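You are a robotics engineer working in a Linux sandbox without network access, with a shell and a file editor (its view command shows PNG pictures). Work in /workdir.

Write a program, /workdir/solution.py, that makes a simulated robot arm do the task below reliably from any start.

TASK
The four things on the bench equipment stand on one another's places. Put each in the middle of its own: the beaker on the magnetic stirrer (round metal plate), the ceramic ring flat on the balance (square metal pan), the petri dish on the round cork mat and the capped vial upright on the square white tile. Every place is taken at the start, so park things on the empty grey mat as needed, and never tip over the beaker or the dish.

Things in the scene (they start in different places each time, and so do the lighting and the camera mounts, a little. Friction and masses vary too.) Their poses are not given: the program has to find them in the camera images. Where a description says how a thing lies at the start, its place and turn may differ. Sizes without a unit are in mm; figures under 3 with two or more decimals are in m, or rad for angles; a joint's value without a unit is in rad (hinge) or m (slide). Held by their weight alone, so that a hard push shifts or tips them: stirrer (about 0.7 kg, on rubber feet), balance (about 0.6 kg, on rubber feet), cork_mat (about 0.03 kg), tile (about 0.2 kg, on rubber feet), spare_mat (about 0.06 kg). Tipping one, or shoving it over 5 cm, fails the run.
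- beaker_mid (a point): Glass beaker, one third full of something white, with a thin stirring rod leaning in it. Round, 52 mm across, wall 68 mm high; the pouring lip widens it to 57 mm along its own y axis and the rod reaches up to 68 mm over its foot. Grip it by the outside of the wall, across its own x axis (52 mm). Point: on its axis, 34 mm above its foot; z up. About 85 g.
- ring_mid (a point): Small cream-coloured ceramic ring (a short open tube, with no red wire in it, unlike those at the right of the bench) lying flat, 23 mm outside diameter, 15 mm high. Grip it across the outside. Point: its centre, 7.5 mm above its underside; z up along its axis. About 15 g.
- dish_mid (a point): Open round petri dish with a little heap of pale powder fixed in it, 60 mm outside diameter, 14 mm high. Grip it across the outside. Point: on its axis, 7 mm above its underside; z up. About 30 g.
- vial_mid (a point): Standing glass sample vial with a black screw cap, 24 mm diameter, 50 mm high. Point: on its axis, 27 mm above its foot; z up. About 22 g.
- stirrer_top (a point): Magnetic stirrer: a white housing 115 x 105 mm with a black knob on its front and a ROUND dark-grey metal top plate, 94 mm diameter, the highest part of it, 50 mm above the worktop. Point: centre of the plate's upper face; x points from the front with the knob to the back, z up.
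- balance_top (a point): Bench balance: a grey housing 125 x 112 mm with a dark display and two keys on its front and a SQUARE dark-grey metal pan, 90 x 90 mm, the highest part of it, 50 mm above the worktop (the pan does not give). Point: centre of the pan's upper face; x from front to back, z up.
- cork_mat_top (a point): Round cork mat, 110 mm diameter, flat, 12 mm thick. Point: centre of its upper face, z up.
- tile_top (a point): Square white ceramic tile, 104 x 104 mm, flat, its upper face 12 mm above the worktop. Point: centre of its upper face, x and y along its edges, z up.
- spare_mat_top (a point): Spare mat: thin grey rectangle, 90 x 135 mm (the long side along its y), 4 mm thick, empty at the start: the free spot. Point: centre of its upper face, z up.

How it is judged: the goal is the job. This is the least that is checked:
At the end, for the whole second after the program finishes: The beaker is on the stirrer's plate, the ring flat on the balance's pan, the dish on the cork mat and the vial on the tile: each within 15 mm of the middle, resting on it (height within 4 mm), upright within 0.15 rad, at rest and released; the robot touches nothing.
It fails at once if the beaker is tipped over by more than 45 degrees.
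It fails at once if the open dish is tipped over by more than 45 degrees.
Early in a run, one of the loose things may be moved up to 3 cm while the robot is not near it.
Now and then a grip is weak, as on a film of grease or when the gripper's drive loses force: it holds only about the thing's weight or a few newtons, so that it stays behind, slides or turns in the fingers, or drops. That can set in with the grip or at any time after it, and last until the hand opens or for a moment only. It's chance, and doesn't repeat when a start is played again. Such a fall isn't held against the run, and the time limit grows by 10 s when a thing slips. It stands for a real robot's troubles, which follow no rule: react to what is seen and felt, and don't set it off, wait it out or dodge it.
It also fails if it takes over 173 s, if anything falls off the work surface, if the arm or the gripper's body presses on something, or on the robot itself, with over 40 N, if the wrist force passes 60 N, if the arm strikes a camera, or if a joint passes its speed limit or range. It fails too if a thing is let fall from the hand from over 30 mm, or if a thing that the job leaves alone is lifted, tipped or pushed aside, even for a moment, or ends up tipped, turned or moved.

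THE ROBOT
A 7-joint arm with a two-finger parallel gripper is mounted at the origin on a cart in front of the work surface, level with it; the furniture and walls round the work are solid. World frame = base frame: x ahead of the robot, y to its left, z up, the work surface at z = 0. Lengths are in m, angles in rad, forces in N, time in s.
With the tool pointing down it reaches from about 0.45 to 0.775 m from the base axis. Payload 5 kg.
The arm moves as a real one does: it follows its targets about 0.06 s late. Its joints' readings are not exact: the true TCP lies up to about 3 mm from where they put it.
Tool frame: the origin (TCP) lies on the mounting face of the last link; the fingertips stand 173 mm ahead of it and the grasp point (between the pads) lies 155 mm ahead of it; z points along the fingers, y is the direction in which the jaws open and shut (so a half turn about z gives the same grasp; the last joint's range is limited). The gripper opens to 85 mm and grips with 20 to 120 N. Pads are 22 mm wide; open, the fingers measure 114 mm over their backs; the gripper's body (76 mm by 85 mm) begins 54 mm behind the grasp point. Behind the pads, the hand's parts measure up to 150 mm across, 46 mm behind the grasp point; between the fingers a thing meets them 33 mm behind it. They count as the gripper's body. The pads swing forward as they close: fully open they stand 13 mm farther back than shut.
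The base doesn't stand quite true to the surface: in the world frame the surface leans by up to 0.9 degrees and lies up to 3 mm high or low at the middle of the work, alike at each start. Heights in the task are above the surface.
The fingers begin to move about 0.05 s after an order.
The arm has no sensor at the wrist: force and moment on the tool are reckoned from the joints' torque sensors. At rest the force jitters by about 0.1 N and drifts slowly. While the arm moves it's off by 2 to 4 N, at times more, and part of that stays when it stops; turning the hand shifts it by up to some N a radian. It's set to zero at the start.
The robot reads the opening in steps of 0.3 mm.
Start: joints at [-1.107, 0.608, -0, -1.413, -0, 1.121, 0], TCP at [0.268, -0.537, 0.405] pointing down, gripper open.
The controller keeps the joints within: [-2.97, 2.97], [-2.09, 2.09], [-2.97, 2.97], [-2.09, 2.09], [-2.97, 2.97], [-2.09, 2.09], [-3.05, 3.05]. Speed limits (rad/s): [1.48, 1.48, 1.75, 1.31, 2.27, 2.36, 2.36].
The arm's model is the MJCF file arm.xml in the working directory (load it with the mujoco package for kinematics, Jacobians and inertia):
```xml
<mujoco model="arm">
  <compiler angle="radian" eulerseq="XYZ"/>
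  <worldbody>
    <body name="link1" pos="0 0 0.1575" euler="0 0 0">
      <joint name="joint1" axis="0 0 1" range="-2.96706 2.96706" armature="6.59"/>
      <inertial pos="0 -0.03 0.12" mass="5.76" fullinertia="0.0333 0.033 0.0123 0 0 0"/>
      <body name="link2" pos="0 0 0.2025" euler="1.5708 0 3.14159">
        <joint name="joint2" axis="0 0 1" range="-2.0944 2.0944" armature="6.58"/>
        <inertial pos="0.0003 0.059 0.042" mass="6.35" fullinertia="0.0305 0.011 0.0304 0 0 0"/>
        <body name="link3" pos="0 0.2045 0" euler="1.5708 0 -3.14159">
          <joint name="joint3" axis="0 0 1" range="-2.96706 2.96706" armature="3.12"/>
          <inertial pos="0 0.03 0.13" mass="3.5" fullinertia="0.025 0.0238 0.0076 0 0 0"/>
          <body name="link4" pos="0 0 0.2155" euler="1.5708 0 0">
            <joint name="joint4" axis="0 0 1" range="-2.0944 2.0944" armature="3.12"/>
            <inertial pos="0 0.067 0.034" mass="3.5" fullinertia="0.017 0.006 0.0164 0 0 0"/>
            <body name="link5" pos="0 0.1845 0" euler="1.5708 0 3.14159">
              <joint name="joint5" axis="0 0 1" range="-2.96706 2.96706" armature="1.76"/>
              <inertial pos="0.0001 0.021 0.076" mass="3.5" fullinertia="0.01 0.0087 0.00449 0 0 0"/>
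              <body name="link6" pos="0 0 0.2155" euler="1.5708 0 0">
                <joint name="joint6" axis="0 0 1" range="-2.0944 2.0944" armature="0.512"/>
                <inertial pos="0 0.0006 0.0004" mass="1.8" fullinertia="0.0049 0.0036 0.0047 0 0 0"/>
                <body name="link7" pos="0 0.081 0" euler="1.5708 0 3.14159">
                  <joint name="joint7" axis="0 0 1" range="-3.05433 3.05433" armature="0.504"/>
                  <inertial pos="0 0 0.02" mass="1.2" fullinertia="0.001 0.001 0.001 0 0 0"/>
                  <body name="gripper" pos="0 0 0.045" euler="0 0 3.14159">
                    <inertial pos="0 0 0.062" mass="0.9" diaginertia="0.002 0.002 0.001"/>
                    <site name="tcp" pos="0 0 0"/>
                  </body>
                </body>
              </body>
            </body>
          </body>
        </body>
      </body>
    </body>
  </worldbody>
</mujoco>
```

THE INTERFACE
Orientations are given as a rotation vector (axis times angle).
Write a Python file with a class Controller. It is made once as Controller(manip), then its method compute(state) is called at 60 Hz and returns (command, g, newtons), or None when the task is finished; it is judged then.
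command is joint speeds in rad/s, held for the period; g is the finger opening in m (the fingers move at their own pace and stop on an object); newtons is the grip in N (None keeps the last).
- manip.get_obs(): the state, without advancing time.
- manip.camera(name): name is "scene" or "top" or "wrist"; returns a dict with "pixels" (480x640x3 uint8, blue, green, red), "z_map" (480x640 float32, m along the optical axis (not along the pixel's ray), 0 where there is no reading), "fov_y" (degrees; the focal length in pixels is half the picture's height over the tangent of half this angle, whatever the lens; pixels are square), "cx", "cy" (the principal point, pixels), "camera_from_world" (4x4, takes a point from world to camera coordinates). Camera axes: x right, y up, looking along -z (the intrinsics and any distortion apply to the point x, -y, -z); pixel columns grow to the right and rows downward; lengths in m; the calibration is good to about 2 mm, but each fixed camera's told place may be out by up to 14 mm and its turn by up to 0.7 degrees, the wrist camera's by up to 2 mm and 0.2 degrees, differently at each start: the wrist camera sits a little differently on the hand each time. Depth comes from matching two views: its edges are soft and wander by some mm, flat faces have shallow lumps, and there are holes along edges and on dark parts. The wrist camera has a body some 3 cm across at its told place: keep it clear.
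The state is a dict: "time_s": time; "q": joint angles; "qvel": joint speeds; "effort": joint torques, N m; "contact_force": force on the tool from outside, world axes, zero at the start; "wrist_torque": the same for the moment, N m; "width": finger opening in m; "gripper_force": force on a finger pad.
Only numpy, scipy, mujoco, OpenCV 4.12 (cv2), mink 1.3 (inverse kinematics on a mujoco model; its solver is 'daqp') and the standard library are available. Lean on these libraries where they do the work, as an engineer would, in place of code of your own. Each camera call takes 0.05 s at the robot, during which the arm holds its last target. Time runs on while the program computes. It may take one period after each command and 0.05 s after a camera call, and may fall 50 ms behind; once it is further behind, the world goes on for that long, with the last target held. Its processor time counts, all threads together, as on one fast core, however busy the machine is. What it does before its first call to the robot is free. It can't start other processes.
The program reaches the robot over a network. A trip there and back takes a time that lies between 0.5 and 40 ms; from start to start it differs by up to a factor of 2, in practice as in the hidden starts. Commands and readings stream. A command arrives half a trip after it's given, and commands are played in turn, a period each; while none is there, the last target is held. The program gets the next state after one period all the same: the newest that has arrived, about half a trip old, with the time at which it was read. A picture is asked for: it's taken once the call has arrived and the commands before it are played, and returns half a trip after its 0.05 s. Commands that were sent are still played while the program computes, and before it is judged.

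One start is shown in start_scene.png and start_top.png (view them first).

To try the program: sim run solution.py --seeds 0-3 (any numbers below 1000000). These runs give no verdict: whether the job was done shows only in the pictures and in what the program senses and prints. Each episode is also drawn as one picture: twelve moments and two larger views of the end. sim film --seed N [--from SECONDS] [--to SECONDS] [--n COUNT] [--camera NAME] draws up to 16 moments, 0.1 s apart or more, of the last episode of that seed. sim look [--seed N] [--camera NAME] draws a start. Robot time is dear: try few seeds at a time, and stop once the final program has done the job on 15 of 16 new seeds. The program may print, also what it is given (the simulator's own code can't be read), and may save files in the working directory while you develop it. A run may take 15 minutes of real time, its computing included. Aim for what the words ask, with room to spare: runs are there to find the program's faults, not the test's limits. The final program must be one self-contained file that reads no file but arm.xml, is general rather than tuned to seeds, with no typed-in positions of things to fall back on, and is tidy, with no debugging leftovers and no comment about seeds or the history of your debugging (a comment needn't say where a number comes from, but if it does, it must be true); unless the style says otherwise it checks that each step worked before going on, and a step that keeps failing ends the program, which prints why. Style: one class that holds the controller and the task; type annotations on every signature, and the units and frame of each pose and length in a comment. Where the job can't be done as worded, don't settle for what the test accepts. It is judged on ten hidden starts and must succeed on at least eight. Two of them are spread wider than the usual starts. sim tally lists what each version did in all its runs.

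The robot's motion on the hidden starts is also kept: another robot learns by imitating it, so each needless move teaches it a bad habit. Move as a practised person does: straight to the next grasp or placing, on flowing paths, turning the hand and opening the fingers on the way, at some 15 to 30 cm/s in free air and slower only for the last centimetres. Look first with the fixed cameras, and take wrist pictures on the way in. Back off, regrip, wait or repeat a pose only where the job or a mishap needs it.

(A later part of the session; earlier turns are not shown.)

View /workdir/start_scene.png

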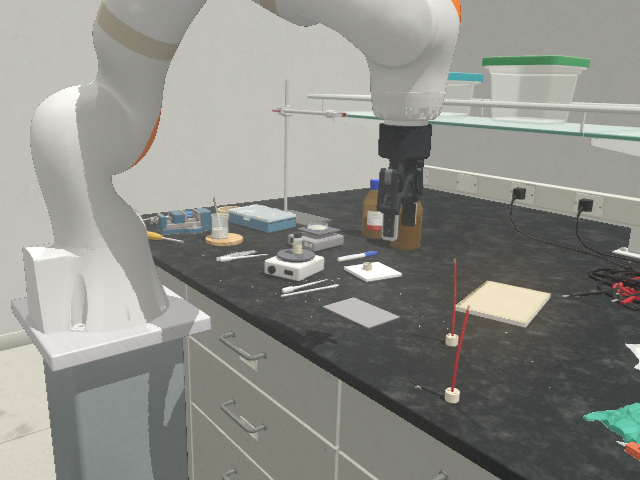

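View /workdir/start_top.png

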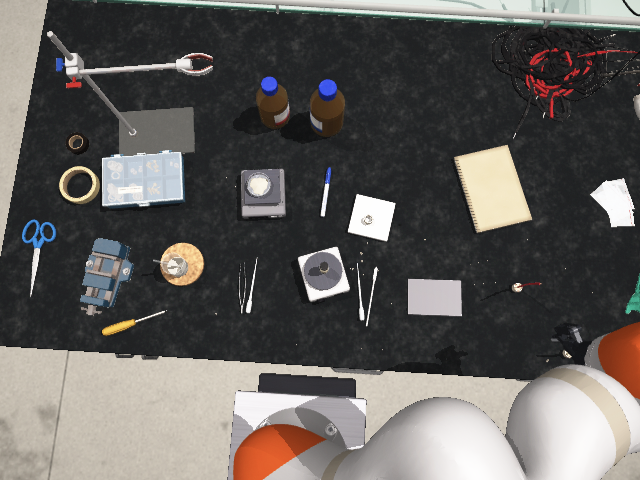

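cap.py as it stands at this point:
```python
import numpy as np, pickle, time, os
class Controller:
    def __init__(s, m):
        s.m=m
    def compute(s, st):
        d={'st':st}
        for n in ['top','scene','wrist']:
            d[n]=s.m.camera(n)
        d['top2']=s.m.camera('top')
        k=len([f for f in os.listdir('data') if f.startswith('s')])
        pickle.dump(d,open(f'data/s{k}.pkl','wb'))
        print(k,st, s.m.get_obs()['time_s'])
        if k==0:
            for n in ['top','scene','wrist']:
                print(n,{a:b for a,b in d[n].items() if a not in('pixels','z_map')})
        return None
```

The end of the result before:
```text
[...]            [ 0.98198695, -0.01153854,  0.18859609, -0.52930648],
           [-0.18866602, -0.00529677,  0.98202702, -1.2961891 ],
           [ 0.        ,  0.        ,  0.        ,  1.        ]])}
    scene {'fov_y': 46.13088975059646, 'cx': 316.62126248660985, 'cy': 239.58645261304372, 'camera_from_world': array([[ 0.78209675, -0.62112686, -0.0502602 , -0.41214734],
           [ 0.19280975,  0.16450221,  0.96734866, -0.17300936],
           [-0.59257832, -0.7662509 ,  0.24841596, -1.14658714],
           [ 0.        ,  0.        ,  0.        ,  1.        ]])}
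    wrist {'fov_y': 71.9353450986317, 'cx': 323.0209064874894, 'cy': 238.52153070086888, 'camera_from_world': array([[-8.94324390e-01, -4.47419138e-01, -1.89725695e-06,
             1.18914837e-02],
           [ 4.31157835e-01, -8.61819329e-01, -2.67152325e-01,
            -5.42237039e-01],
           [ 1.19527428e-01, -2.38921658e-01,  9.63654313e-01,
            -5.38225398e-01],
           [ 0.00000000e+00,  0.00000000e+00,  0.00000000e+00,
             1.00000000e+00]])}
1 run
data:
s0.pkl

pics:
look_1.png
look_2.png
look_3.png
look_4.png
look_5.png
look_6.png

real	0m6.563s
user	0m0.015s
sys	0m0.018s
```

```bash
cd /workdir; sed -i 's/print(k,st, /print(k, /' cap.py; for s in 1 2 3 4 5 6 7 8 9 10 11; do sim run cap.py --seeds $s | head -1; done; ls data
cat > u.py <<'E'
import numpy as np, pickle, cv2
def cloud(c):
    z=c['z_map'];f=240/np.tan(np.radians(c['fov_y'])/2)
    v,u=np.mgrid[:480,:640]
    P=np.stack([(u-c['cx'])/f*z,-(v-c['cy'])/f*z,-z],-1)
    T=np.linalg.inv(c['camera_from_world'])
    W=P@T[:3,:3].T+T[:3,3]
    W[z<=0]=np.nan
    return W
def hcol(h,lo=-0.02,hi=0.12):
    i=cv2.applyColorMap(np.uint8(np.clip(np.nan_to_num((h-lo)/(hi-lo)),0,1)*255),cv2.COLORMAP_TURBO); i[np.isnan(h)]=0
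    return i
E
python -c "
from u import *
rows=[]
for k in (0,1,3):
    d=pickle.load(open(f'data/s{k}.pkl','rb'));c=d['top'];W=cloud(c)
    r=lambda i:cv2.resize(i[120:340,140:520],None,fx=2.5,fy=2.5,interpolation=cv2.INTER_NEAREST)
    rows.append(np.hstack([r(c['pixels']),r(hcol(W[...,2]))]))
cv2.imwrite('m.png',np.vstack(rows))
d=pickle.load(open(f'data/s1.pkl','rb'))
cv2.imwrite('m2.png',np.vstack([np.hstack([d[n]['pixels'],hcol(cloud(d[n])[...,2])]) for n in ('top','scene','wrist')]))
"
```

View /workdir/m.png

View /workdir/m2.png

```text
seed 1: ran (1.51 s)
seed 2: ran (1.51 s)
seed 3: ran (1.51 s)
seed 4: ran (1.51 s)
seed 5: ran (1.51 s)
seed 6: ran (1.51 s)
seed 7: ran (1.51 s)
seed 8: ran (1.51 s)
seed 9: ran (1.51 s)
seed 10: ran (1.51 s)
seed 11: ran (1.51 s)
s0.pkl
s1.pkl
s10.pkl
s11.pkl
s2.pkl
s3.pkl
s4.pkl
s5.pkl
s6.pkl
s7.pkl
s8.pkl
s9.pkl
```

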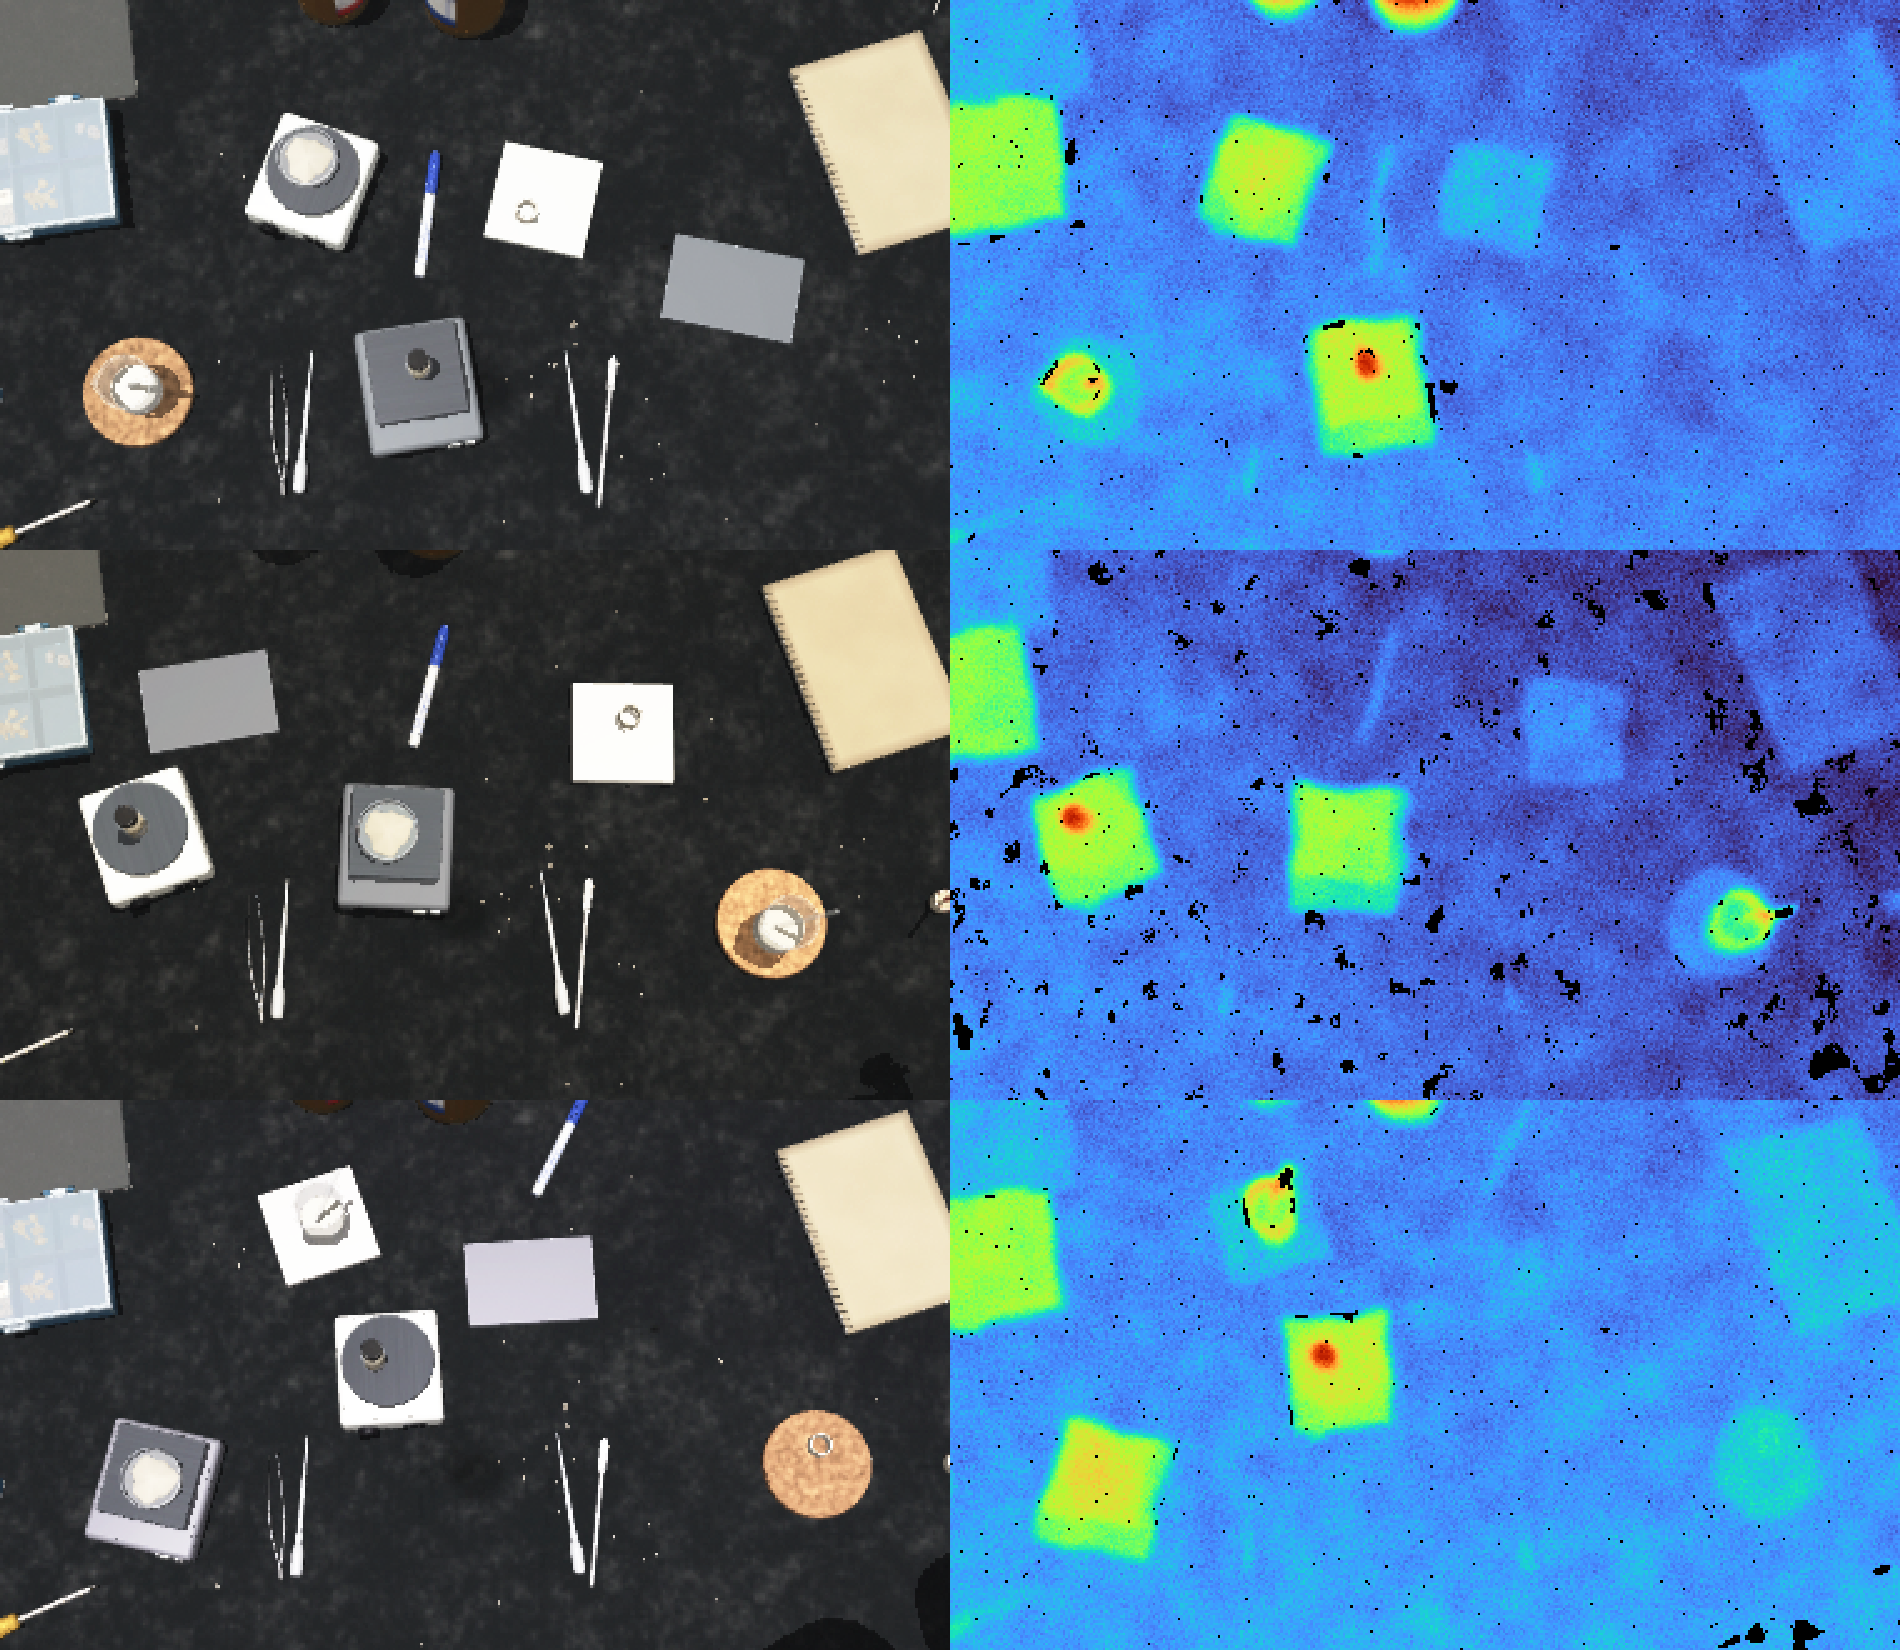

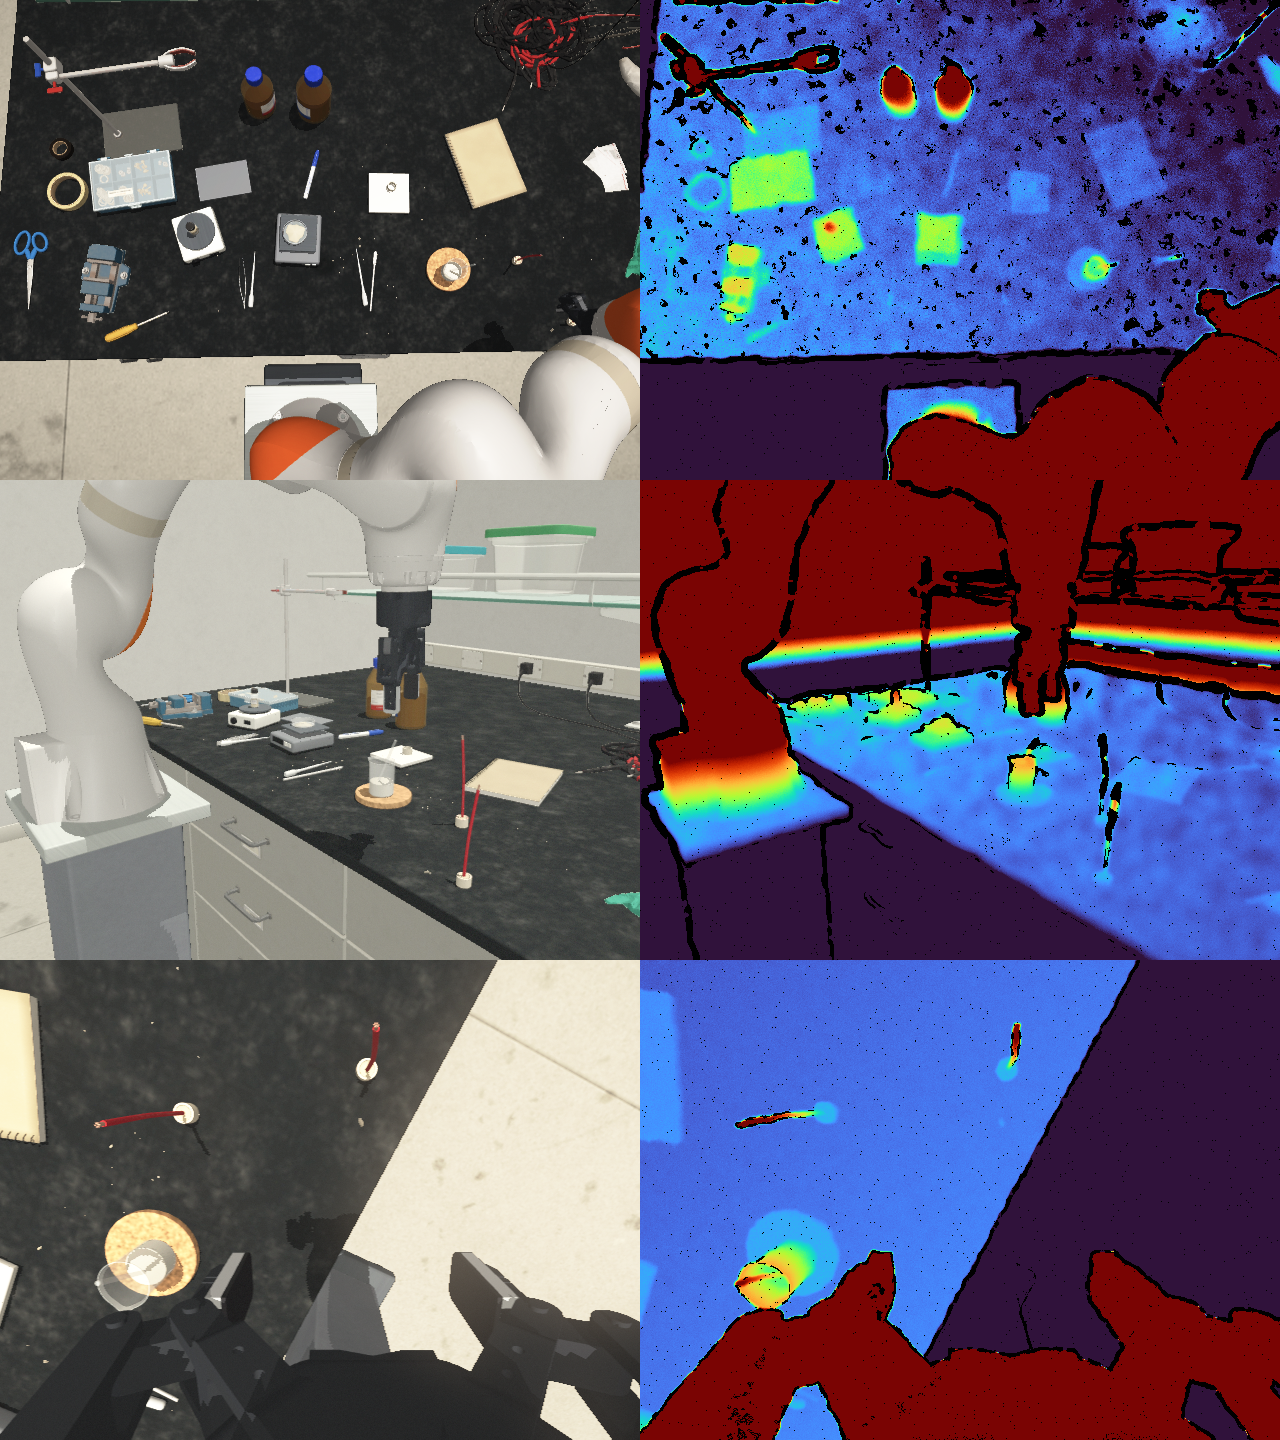

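```bash
cd /workdir; cat > a1.py <<'E'
from u import *
import mujoco
np.set_printoptions(precision=4,suppress=True)
m=mujoco.MjModel.from_xml_path('arm.xml');D=mujoco.MjData(m)
ims=[]
for k in range(12):
    d=pickle.load(open(f'data/s{k}.pkl','rb'))
    D.qpos[:]=d['st']['q'];mujoco.mj_kinematics(m,D)
    T=np.eye(4);T[:3,:3]=D.site_xmat[0].reshape(3,3);T[:3,3]=D.site_xpos[0]
    X=np.linalg.inv(T)@np.linalg.inv(d['wrist']['camera_from_world'])
    if k<2: print(T,X,sep='\n')
    print(k,X[:3,3],X[:3,2],np.linalg.inv(d['top']['camera_from_world'])[:3,3],np.linalg.inv(d['scene']['camera_from_world'])[:3,3],d['wrist']['fov_y'])
    c=d['top'];f=240/np.tan(np.radians(c['fov_y'])/2)
    x,y=np.meshgrid(np.arange(.95,.3,-.002),np.arange(.55,-.55,-.002),indexing='ij')
    P=np.stack([x,y,0*x+.02,1+0*x],-1)@c['camera_from_world'].T
    u=c['cx']+f*P[...,0]/-P[...,2];v=c['cy']-f*P[...,1]/-P[...,2]
    ims.append(cv2.remap(c['pixels'],np.float32(u),np.float32(v),1))
cv2.imwrite('m.png',np.vstack([np.hstack(ims[i:i+3]) for i in range(0,12,3)]))
d=pickle.load(open(f'data/s1.pkl','rb'));W=cloud(d['wrist'])
print(np.nanmax(W[305:335,98:135,2]),np.nanmedian(W[260:280,130:170,2]), np.nanmax(W[150:175,90:190,2]), np.nanmax(W[50:100,360:390,2]))
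W=cloud(d['top']);print(np.nanmax(W[60:120,240:340,2]), W[75,254],W[73,313])
E
python a1.py
```

View /workdir/m.png

```text
[[ 0.4473 -0.8944  0.      0.2684]
 [-0.8944 -0.4473  0.     -0.5366]
 [-0.     -0.     -1.      0.4047]
 [ 0.      0.      0.      1.    ]]
[[ 0.0001  0.9637  0.2671  0.0663]
 [ 1.     -0.0001 -0.     -0.0119]
 [-0.      0.2671 -0.9637  0.0309]
 [ 0.      0.      0.      1.    ]]
0 [ 0.0663 -0.0119  0.0309] [ 0.2671 -0.     -0.9637] [ 0.2752 -0.0153  1.3727] [-0.3237 -1.1061  0.4315] 71.9353450986317
[[ 0.4474 -0.8944 -0.      0.2684]
 [-0.8944 -0.4474  0.     -0.5366]
 [-0.     -0.     -1.      0.4047]
 [ 0.      0.      0.      1.    ]]
[[ 0.0001  0.9637  0.2671  0.0663]
 [ 1.     -0.0001 -0.     -0.0119]
 [-0.      0.2671 -0.9637  0.0309]
 [ 0.      0.      0.      1.    ]]
1 [ 0.0663 -0.0119  0.0309] [ 0.2671 -0.     -0.9637] [ 0.265  -0.0229  1.3619] [-0.3042 -1.0853  0.4264] 71.9353450986317
2 [ 0.0663 -0.0119  0.0309] [ 0.2671 -0.     -0.9637] [ 0.2587 -0.0345  1.3997] [-0.331  -1.1     0.4323] 71.9353450986317
3 [ 0.0663 -0.0119  0.0309] [ 0.2671 -0.     -0.9637] [ 0.2729 -0.0344  1.3928] [-0.3188 -1.0865  0.4371] 71.9353450986317
4 [ 0.0663 -0.0119  0.0309] [ 0.2671 -0.     -0.9637] [ 0.2687 -0.0258  1.355 ] [-0.3129 -1.0783  0.4554] 71.9353450986317
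5 [ 0.0663 -0.0119  0.0309] [ 0.2671 -0.     -0.9637] [ 0.246  -0.0273  1.3875] [-0.313  -1.0734  0.4296] 71.9353450986317
6 [ 0.0663 -0.0119  0.0309] [ 0.2671 -0.     -0.9637] [ 0.2503 -0.0441  1.394 ] [-0.3039 -1.0717  0.4557] 71.9353450986317
7 [ 0.0663 -0.0119  0.0309] [ 0.2671 -0.     -0.9637] [ 0.2643 -0.0182  1.3608] [-0.3399 -1.0928  0.4237] 71.9353450986317
8 [ 0.0663 -0.0119  0.0309] [ 0.2671 -0.     -0.9637] [ 0.2447 -0.0247  1.3873] [-0.3339 -1.082   0.4466] 71.9353450986317
9 [ 0.0663 -0.0119  0.0309] [ 0.2671 -0.     -0.9637] [ 0.2487 -0.0276  1.3898] [-0.3321 -1.0696  0.4286] 71.9353450986317
10 [ 0.0663 -0.0119  0.0309] [ 0.2671 -0.     -0.9637] [ 0.2593 -0.0358  1.3939] [-0.337  -1.0777  0.4286] 71.9353450986317
11 [ 0.0663 -0.0119  0.0309] [ 0.2671 -0.     -0.9637] [ 0.2423 -0.0287  1.3633] [-0.3377 -1.0803  0.4467] 71.9353450986317
0.12679039678684262 0.01162386602989185 0.15966296801475427 0.1479281981218731
0.19315523397239787 [0.8576 0.132  0.174 ] [ 0.8538 -0.0054  0.185 ]
```

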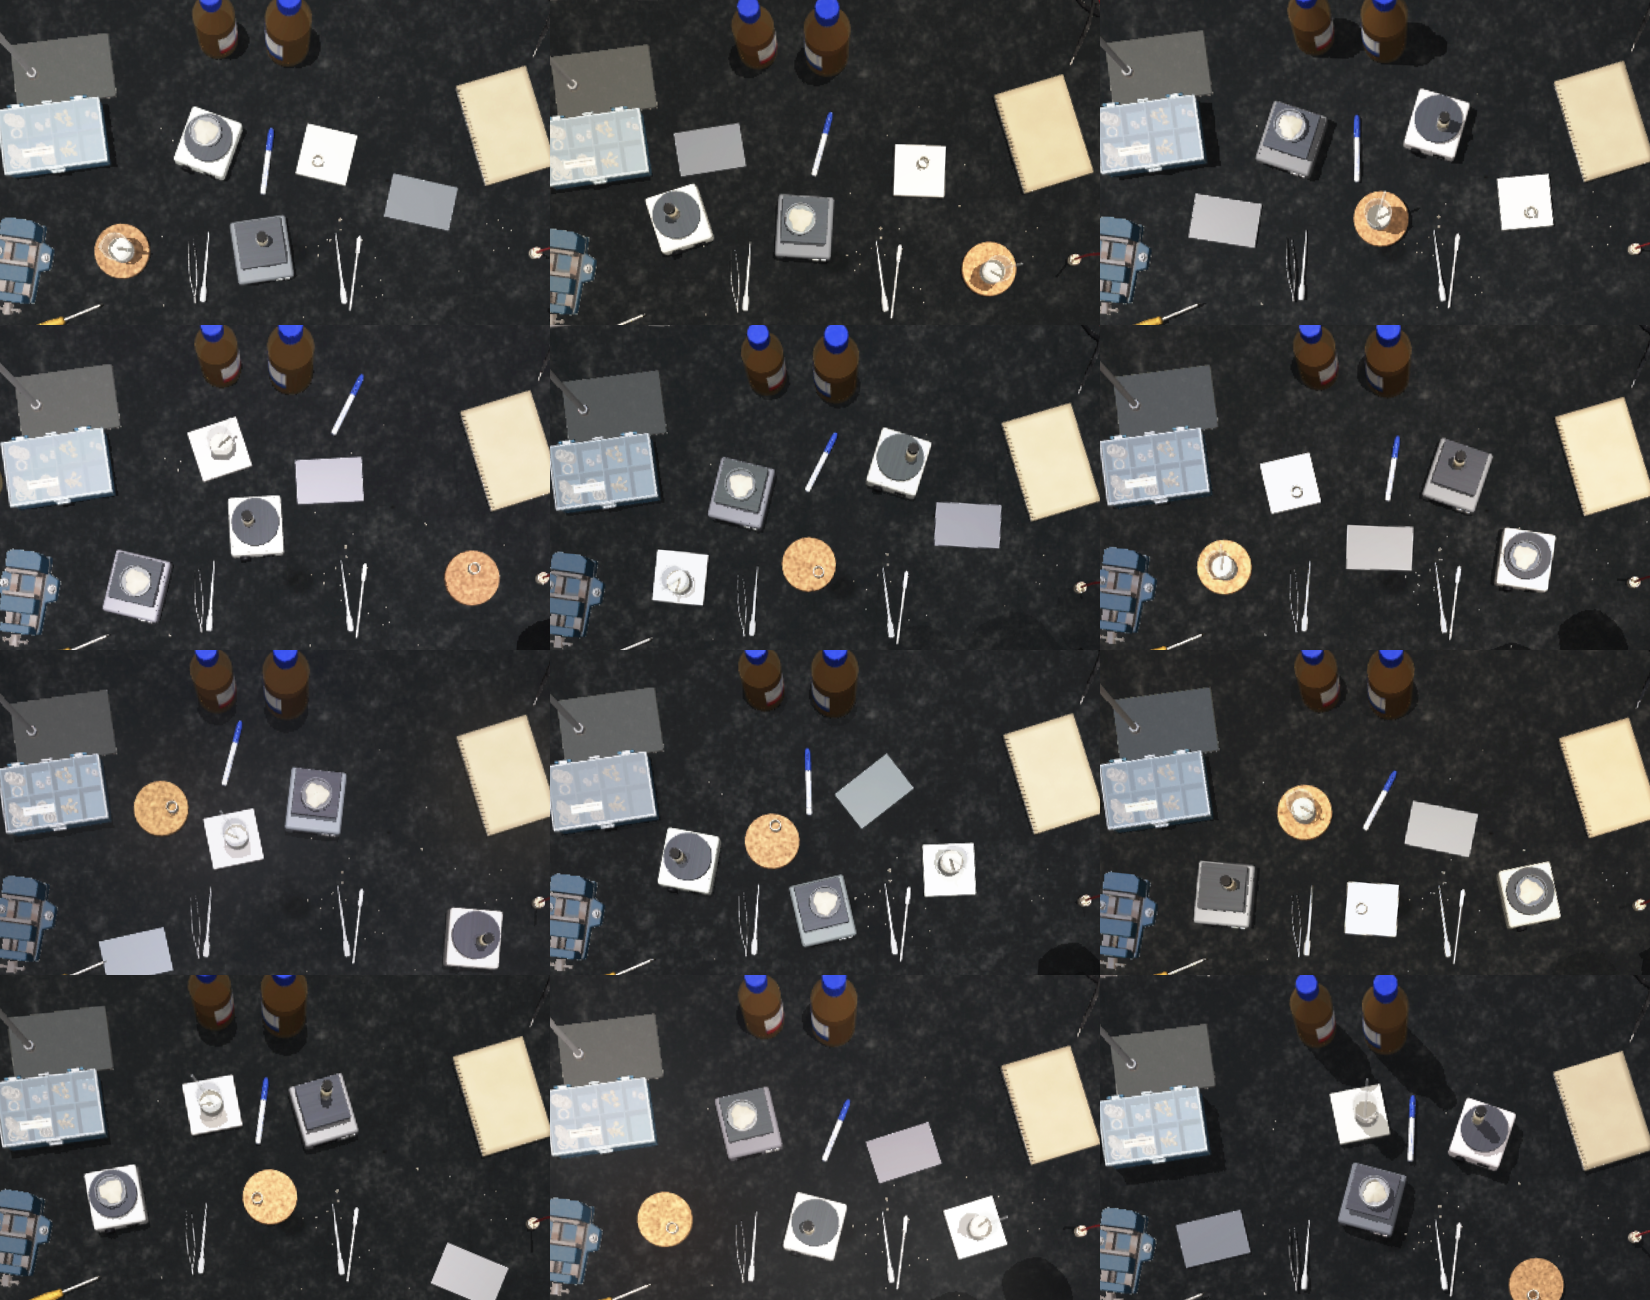

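```bash
cd /workdir; cat > a2.py <<'E'
from u import *
import time, itertools
np.set_printoptions(precision=3,suppress=True)
def plane(W):
    P=W[::6,::6].reshape(-1,3);P=P[np.isfinite(P[:,2])]
    P=P[(np.abs(P[:,2])<.04)&(P[:,0]>.3)&(P[:,0]<.85)&(np.abs(P[:,1])<.55)]
    A=np.c_[P[:,:2],np.ones(len(P))];k=np.ones(len(P),bool)
    for t in (.015,.008,.005,.004,.004):
        co=np.linalg.lstsq(A[k],P[k,2],rcond=None)[0];k=np.abs(A@co-P[:,2])<t
    return co
C=.003
X,Y=np.meshgrid(np.arange(.15,.95,C),np.arange(-.65,.65,C),indexing='ij')
def rect(c,img,co,h):
    f=240/np.tan(np.radians(c['fov_y'])/2);T=c['camera_from_world']
    P=np.stack([X,Y,co[0]*X+co[1]*Y+co[2]+h],-1)@T[:3,:3].T+T[:3,3]
    return cv2.remap(img,np.float32(c['cx']+f*P[...,0]/-P[...,2]),np.float32(c['cy']-f*P[...,1]/-P[...,2]),1)
rows=[]
for k in range(12):
    d=pickle.load(open(f'data/s{k}.pkl','rb'));c=d['top'];W=cloud(c);co=plane(W)
    H=W[...,2]-(W[...,0]*co[0]+W[...,1]*co[1]+co[2])
    hsv=cv2.cvtColor(c['pixels'],cv2.COLOR_BGR2HSV)
    b=np.abs(H)<.004
    Ww=cloud(d['wrist']);P=Ww[:280].reshape(-1,3);P=P[(P[:,2]>.12)&(P[:,2]<.2)]
    print(k,co,np.percentile(hsv[b][:,2],[50,90,95]),np.isnan(H[100:340,100:540]).mean(), P[P[:,0]>.37].mean(0),P[P[:,0]<.37].mean(0))
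    if k in(6,9,11,5): rows.append(np.hstack([rect(c,c['pixels'],co,.012),rect(c,hcol(H,-.01,.08),co,.03),rect(c,cv2.cvtColor(hsv[...,1],8),co,.012)]))
cv2.imwrite('m.png',cv2.resize(np.vstack(rows),None,fx=1.4,fy=1.4))
E
python a2.py
```

View /workdir/m.png

```text
0 [-0.013  0.007  0.01 ] [ 41.  51. 101.] 0.010464015151515151 [ 0.432 -0.518  0.141] [ 0.297 -0.65   0.133]
1 [-0.012  0.017  0.003] [ 37.  47. 107.] 0.04304924242424243 [ 0.434 -0.517  0.14 ] [ 0.299 -0.649  0.133]
2 [-0.003  0.012  0.013] [41.  52.  73.7] 0.014242424242424242 [ 0.432 -0.518  0.139] [ 0.297 -0.649  0.134]
3 [-0.012  0.     0.014] [43. 52. 63.] 0.010691287878787878 [ 0.434 -0.519  0.14 ] [ 0.298 -0.65   0.133]
4 [-0.014  0.01  -0.003] [38. 48. 63.] 0.025047348484848485 [ 0.433 -0.519  0.139] [ 0.299 -0.65   0.133]
5 [-0.009  0.008  0.008] [39. 50. 81.] 0.027566287878787878 [ 0.433 -0.52   0.14 ] [ 0.298 -0.651  0.134]
6 [-0.005  0.003  0.014] [42. 51. 62.] 0.00865530303030303 [ 0.432 -0.519  0.142] [ 0.297 -0.65   0.134]
7 [0.002 0.007 0.003] [39. 50. 79.] 0.0125 [ 0.434 -0.518  0.14 ] [ 0.298 -0.65   0.133]
8 [-0.011  0.008  0.018] [37. 47. 58.] 0.04043560606060606 [ 0.432 -0.519  0.141] [ 0.298 -0.65   0.134]
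9 [-0.006  0.006  0.006] [ 37.  47. 133.] 0.03910984848484848 [ 0.432 -0.52   0.141] [ 0.297 -0.651  0.133]
10 [-0.012  0.018  0.01 ] [44. 55. 69.] 0.008693181818181819 [ 0.434 -0.517  0.14 ] [ 0.299 -0.649  0.133]
11 [-0.015  0.006  0.01 ] [36. 45. 68.] 0.04865530303030303 [ 0.43  -0.518  0.14 ] [ 0.296 -0.648  0.134]
```

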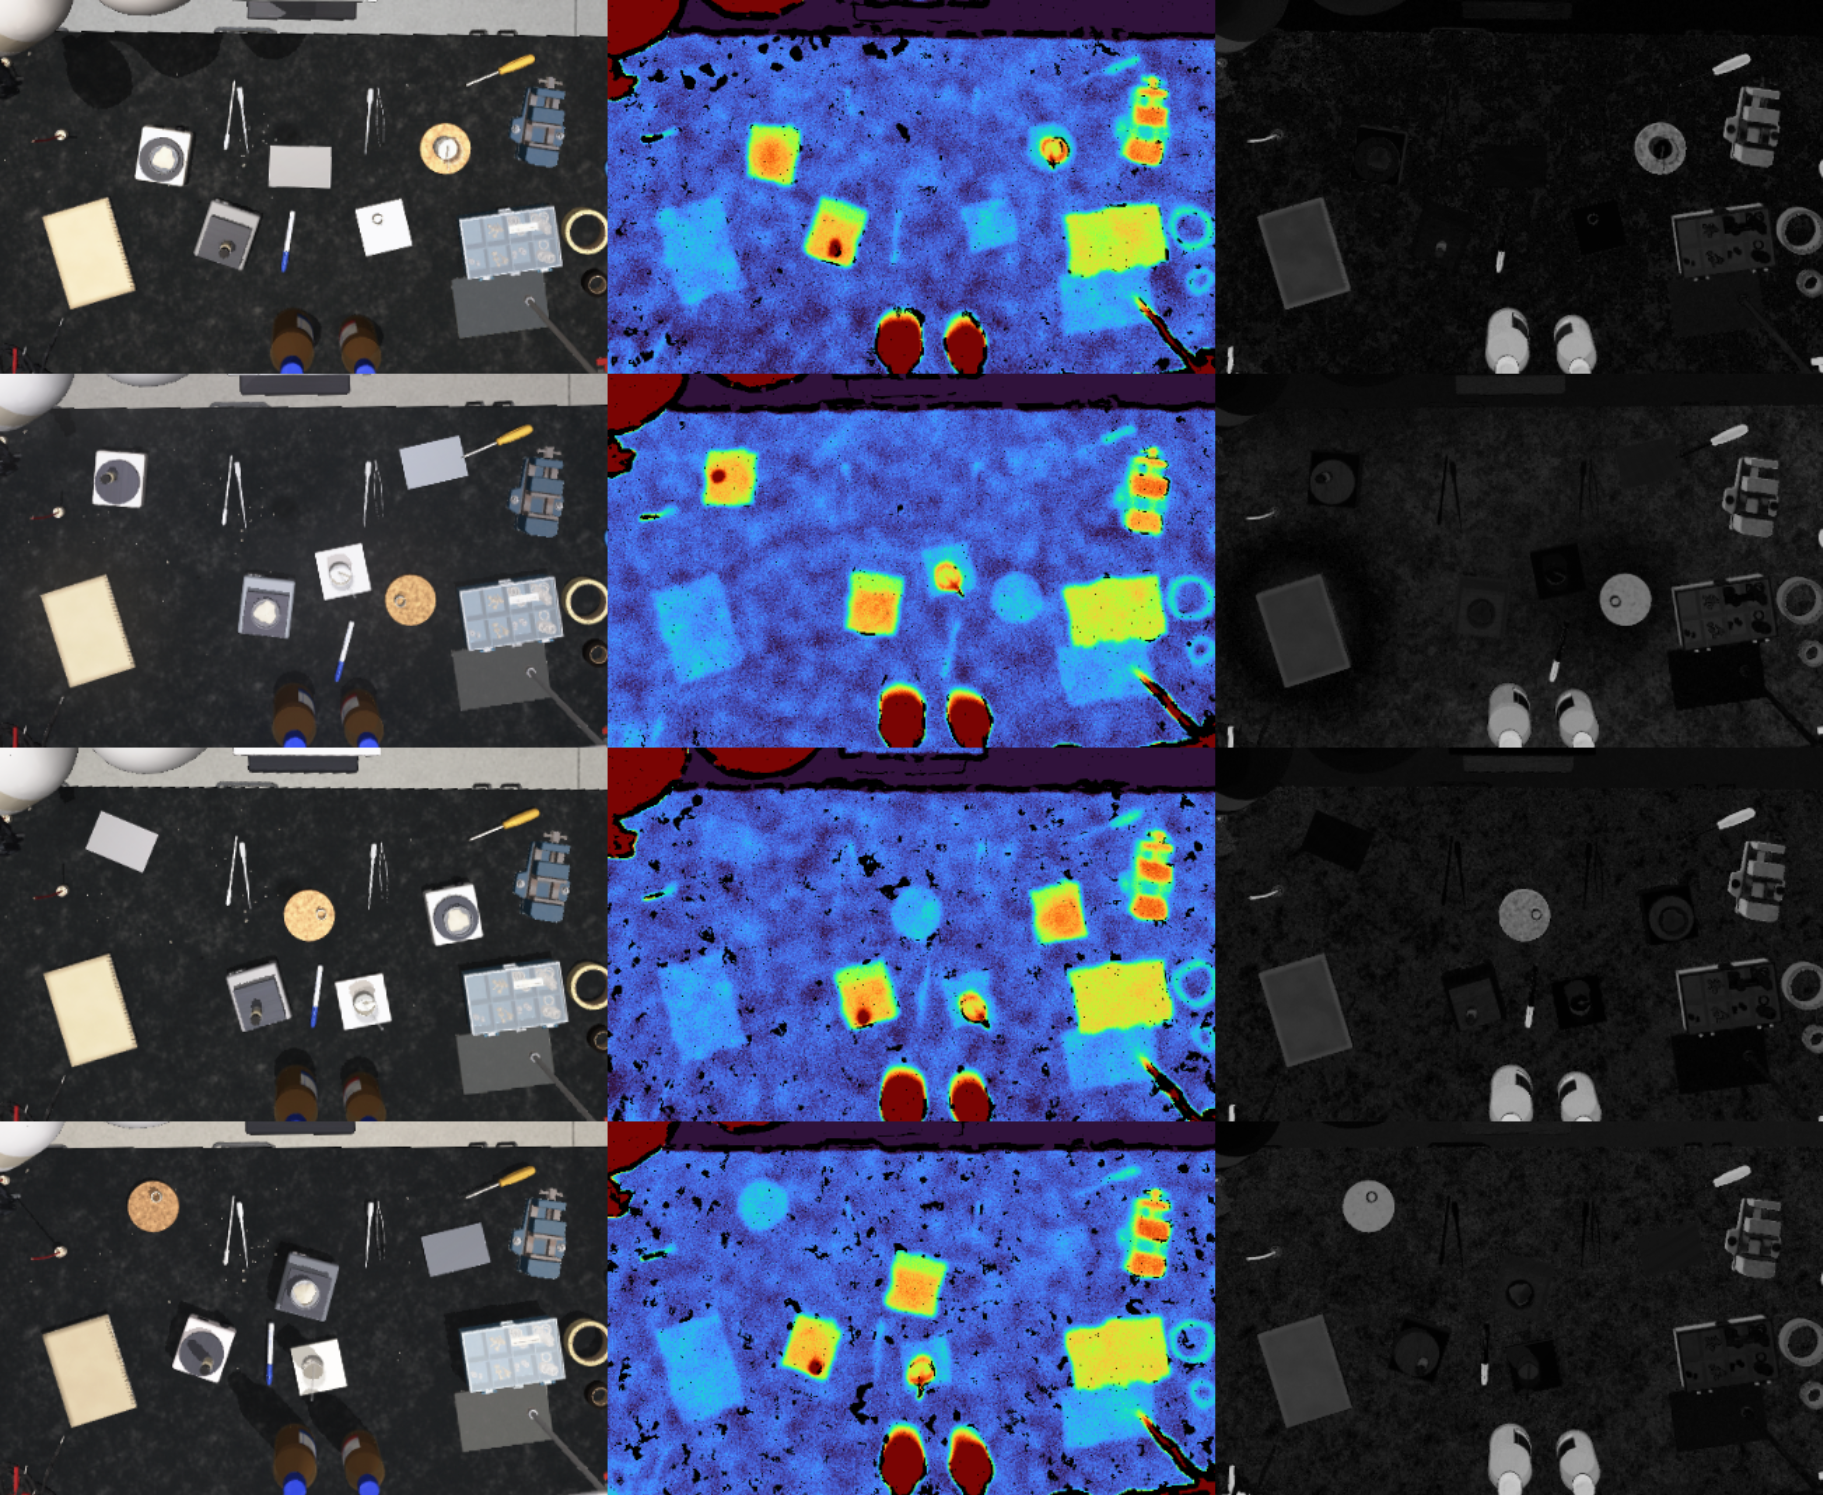

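```bash
cd /workdir; cat > base.py <<'E'
import itertools, pickle, os
import cv2, mink, mujoco, numpy as np
DT=1/60
PLACES={'stirrer':dict(size=(.094,.094),round=True,h=.05),'balance':dict(size=(.09,.09),round=False,h=.05),
 'cork':dict(size=(.11,.11),round=True,h=.012),'tile':dict(size=(.104,.104),round=False,h=.012),'spare':dict(size=(.09,.135),round=False,h=.004)}
C=.003
X,Y=np.meshgrid(np.arange(.15,.95,C),np.arange(-.65,.65,C),indexing='ij')
def cloud(c):
    z=c['z_map'];f=240/np.tan(np.radians(c['fov_y'])/2)
    v,u=np.mgrid[:480,:640]
    P=np.stack([(u-c['cx'])/f*z,-(v-c['cy'])/f*z,-z],-1)
    T=np.linalg.inv(c['camera_from_world'])
    W=P@T[:3,:3].T+T[:3,3]
    W[z<=0]=np.nan
    return W
def plane(W):
    P=W[::6,::6].reshape(-1,3);P=P[np.isfinite(P[:,2])]
    P=P[(np.abs(P[:,2])<.04)&(P[:,0]>.3)&(P[:,0]<.85)&(np.abs(P[:,1])<.55)]
    A=np.c_[P[:,:2],np.ones(len(P))];k=np.ones(len(P),bool)
    for t in (.015,.008,.005,.004,.004):
        co=np.linalg.lstsq(A[k],P[k,2],rcond=None)[0];k=np.abs(A@co-P[:,2])<t
    return co
def rect(c,img,co,h):
    f=240/np.tan(np.radians(c['fov_y'])/2);T=c['camera_from_world']
    P=np.stack([X,Y,co[0]*X+co[1]*Y+co[2]+h],-1)@T[:3,:3].T+T[:3,3]
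    return cv2.remap(img,np.float32(c['cx']+f*P[...,0]/-P[...,2]),np.float32(c['cy']-f*P[...,1]/-P[...,2]),1)
def sd(x,y,size,rnd,yaw):
    if rnd: return np.hypot(x,y)-size[0]/2
    c,s=np.cos(yaw),np.sin(yaw)
    return np.maximum(abs(c*x+s*y)-size[0]/2,abs(c*y-s*x)-size[1]/2)
def match(F,size,rnd,ok,bi=.02,bo=.012):
    n=int((np.hypot(*size)/2+2*bo)/C);x,y=np.mgrid[-n:n+1,-n:n+1]*C
    best=(-9,)
    for yaw in ([0] if rnd else np.arange(0,np.pi/2 if size[0]==size[1] else np.pi,np.pi/18)):
        d=sd(x,y,size,rnd,yaw);i=(d<0)&(d>-bi);o=(d>0)&(d<bo)
        S=cv2.filter2D(np.float32(F),-1,np.float32(i/i.sum()-o/o.sum()));S[~ok]=-9
        k=S.argmax()
        if S.flat[k]>best[0]: best=(round(float(S.flat[k]),2),np.array([X.flat[k],Y.flat[k]]),yaw)
    return best
def overview(c):
    W=cloud(c);co=plane(W)
    H=np.float32(np.nan_to_num(W[...,2]-(W[...,0]*co[0]+W[...,1]*co[1]+co[2]),nan=0))
    H=cv2.medianBlur(H,5)
    hue,sat,val=cv2.split(cv2.cvtColor(c['pixels'],cv2.COLOR_BGR2HSV))
    R=np.hypot(X,Y);ok=(R>.38)&(R<.82)&(X>.25)
    out={}
    def take(n,b):
        out[n]=b;ok[np.hypot(X-b[1][0],Y-b[1][1])<.09]=False
    F=rect(c,np.float32(np.clip((H-.015)/.015,0,1)),co,.04)
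    for n in 'ab': take(n,match(F,(.12,.11),False,ok,bi=.06))
    V=rect(c,np.float32(val)/255,co,.05);near=lambda n:np.hypot(X-out[n][1][0],Y-out[n][1][1])<.025
    s={n:match(-V,(.094,.094),True,near(n),.008,.006) for n in 'ab'}
    a,b=('a','b') if s['a'][0]>s['b'][0] else ('b','a')
    out['stirrer']=s[a];out['not']=s[b];out['balance']=match(-V,(.09,.09),False,near(b),.008,.006)
    take('cork',match(rect(c,np.float32((hue<30)&(sat>60)&(val>80)),co,.012),(.11,.11),True,ok))
    F=rect(c,np.float32((sat<60)&(val>150)),co,.012)
    take('tile',match(F,(.104,.104),False,ok))
    F=rect(c,np.float32((sat<60)&(val>80)&(H<.02)&(H>-.02)),co,.004)
    take('spare',match(F,(.09,.135),False,ok))
    return out
E
cat > a3.py <<'E'
from base import *
import time
np.set_printoptions(precision=3,suppress=True)
for k in range(12):
    d=pickle.load(open(f'data/s{k}.pkl','rb'));t=time.time();o=overview(d['top'])
    print(k,round(time.time()-t,2),*[f'{n}:{v[0]} {v[1]}' for n,v in o.items()])
E
python a3.py
cat base.py > survey.py; cat >> survey.py <<'E'
from scipy.spatial.transform import Rotation as Rot
class Controller:
    def __init__(s,m):
        s.m=m;s.model=mujoco.MjModel.from_xml_path('arm.xml');s.cfg=mink.Configuration(s.model)
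        s.task=mink.FrameTask('tcp','site',1.,1.,lm_damping=0);s.post=mink.PostureTask(s.model,[0,0,.05,0,0,0,0]);s.post.set_target(np.zeros(7))
        s.g=s.run();s.w=.085
    def compute(s,st):
        s.st=st
        v=next(s.g,None)
        return None if v is None else (v,s.w,40.)
    def go(s,p,T=None,snap=None):
        p=np.array(p,float);p0=s.p;T=T or max(.6,np.linalg.norm(p[:3]-p0[:3])/.2,abs(p[3]-p0[3])/.8);n=int(T*60)
        for i in range(1,n+1):
            t=i/n;s.p=p0+(p-p0)*(10*t**3-15*t**4+6*t**5)
            R=Rot.from_euler('xz',[np.pi,s.p[3]]).as_matrix()
            s.task.set_target(mink.SE3.from_rotation_and_translation(mink.SO3.from_matrix(R),s.p[:3]+[0,0,.173]))
            v=mink.solve_ik(s.cfg,[s.task,s.post],DT,'daqp',1e-6);s.cfg.integrate_inplace(v,DT)
            yield v
            s.log.append(np.r_[s.st['time_s'],s.st['q'],s.cfg.q,s.st['contact_force']])
            if snap and i==int(n*.6): s.snap(snap,'move')
    def snap(s,n,tag):
        c=s.m.camera('wrist');s.shots.append(dict(place=n,tag=tag,cam=c,st=s.st,p=s.p.copy()))
    def run(s):
        s.cfg.update(s.st['q']);s.shots=[];s.log=[]
        T=s.cfg.get_transform_frame_to_world('tcp','site').as_matrix()
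        s.p=np.r_[T[:3,3]-[0,0,.173],np.arctan2(T[1,0],T[0,0])]
        top=s.m.camera('top');o=overview(top)
        for n in sorted(PLACES,key=lambda n:np.arctan2(o[n][1][1],o[n][1][0])):
            xy=o[n][1];az=np.arctan2(xy[1],xy[0])
            yield from s.go([*xy,.21,az],snap=n)
            for i in range(12): yield np.zeros(7)
            s.snap(n,'hi')
            yield from s.go([*xy,.14,az],snap=n)
            for i in range(12): yield np.zeros(7)
            s.snap(n,'lo')
        k=len([f for f in os.listdir('data') if f.startswith('v')])
        pickle.dump(dict(o=o,top=top,shots=s.shots,log=np.array(s.log)),open(f'data/v{k}.pkl','wb'))
E

```

```text
0 0.43 a:0.87 [0.66  0.133] b:0.83 [0.45  0.025] stirrer:0.32 [0.666 0.13 ] not:0.07 [0.456 0.028] balance:0.13 [0.456 0.025] cork:0.88 [0.45  0.307] tile:0.87 [ 0.645 -0.101] spare:0.88 [ 0.549 -0.293]
1 0.43 a:0.89 [0.495 0.04 ] b:0.88 [0.507 0.289] stirrer:0.36 [0.513 0.289] not:0.07 [0.501 0.04 ] balance:0.15 [0.501 0.04 ] cork:0.89 [ 0.414 -0.332] tile:0.9 [ 0.615 -0.191] spare:0.93 [0.657 0.235]
2 0.43 a:0.86 [ 0.693 -0.119] b:0.85 [0.663 0.163] stirrer:0.34 [ 0.699 -0.122] not:0.01 [0.672 0.16 ] balance:0.06 [0.672 0.16 ] cork:0.92 [ 0.513 -0.011] tile:0.85 [ 0.546 -0.299] spare:0.93 [0.51  0.301]
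3 0.43 a:0.85 [0.54  0.037] b:0.84 [0.426 0.271] stirrer:0.36 [0.549 0.037] not:0.14 [0.432 0.268] balance:0.21 [0.435 0.268] cork:0.9 [ 0.444 -0.392] tile:0.9 [0.702 0.112] spare:0.92 [ 0.642 -0.11 ]
4 0.44 a:0.87 [0.612 0.166] b:0.85 [ 0.672 -0.149] stirrer:0.34 [ 0.681 -0.149] not:0.08 [0.618 0.166] balance:0.13 [0.618 0.163] cork:0.92 [0.474 0.034] tile:0.86 [0.447 0.295] spare:0.94 [ 0.558 -0.29 ]
5 0.41 a:0.86 [ 0.477 -0.296] b:0.84 [ 0.645 -0.161] stirrer:0.37 [ 0.483 -0.296] not:0.11 [ 0.651 -0.164] balance:0.2 [ 0.651 -0.164] cork:0.9 [0.468 0.304] tile:0.89 [0.636 0.172] spare:0.97 [ 0.507 -0.008]
6 0.4 a:0.89 [ 0.369 -0.386] b:0.85 [ 0.639 -0.08 ] stirrer:0.34 [ 0.375 -0.389] not:0.12 [ 0.645 -0.08 ] balance:0.18 [ 0.645 -0.08 ] cork:0.93 [0.633 0.229] tile:0.9 [0.573 0.082] spare:0.88 [0.339 0.28 ]
7 0.43 a:0.87 [0.522 0.265] b:0.84 [0.426 0.007] stirrer:0.35 [0.528 0.268] not:0.08 [0.435 0.007] balance:0.14 [0.435 0.007] cork:0.92 [0.57  0.106] tile:0.92 [ 0.513 -0.248] spare:0.91 [ 0.672 -0.098]
8 0.43 a:0.87 [ 0.453 -0.302] b:0.86 [0.459 0.292] stirrer:0.37 [ 0.462 -0.299] not:0.14 [0.465 0.292] balance:0.21 [0.465 0.292] cork:0.89 [0.624 0.142] tile:0.9 [0.432 0.007] spare:0.92 [ 0.594 -0.131]
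9 0.43 a:0.87 [0.501 0.31 ] b:0.84 [ 0.675 -0.095] stirrer:0.33 [0.507 0.316] not:0.12 [ 0.678 -0.095] balance:0.21 [ 0.678 -0.092] cork:0.89 [0.51  0.013] tile:0.93 [0.693 0.127] spare:0.9 [ 0.351 -0.392]
10 0.43 a:0.86 [0.648 0.151] b:0.84 [0.444 0.022] stirrer:0.36 [0.45  0.019] not:0.06 [0.654 0.151] balance:0.1 [0.654 0.151] cork:0.91 [0.462 0.322] tile:0.9 [ 0.447 -0.302] spare:0.9 [ 0.6   -0.158]
11 0.41 a:0.88 [0.498 0.007] b:0.85 [ 0.627 -0.212] stirrer:0.32 [ 0.633 -0.212] not:0.04 [0.501 0.007] balance:0.07 [0.501 0.004] cork:0.93 [ 0.33  -0.323] tile:0.92 [0.675 0.031] spare:0.86 [0.426 0.328]
```

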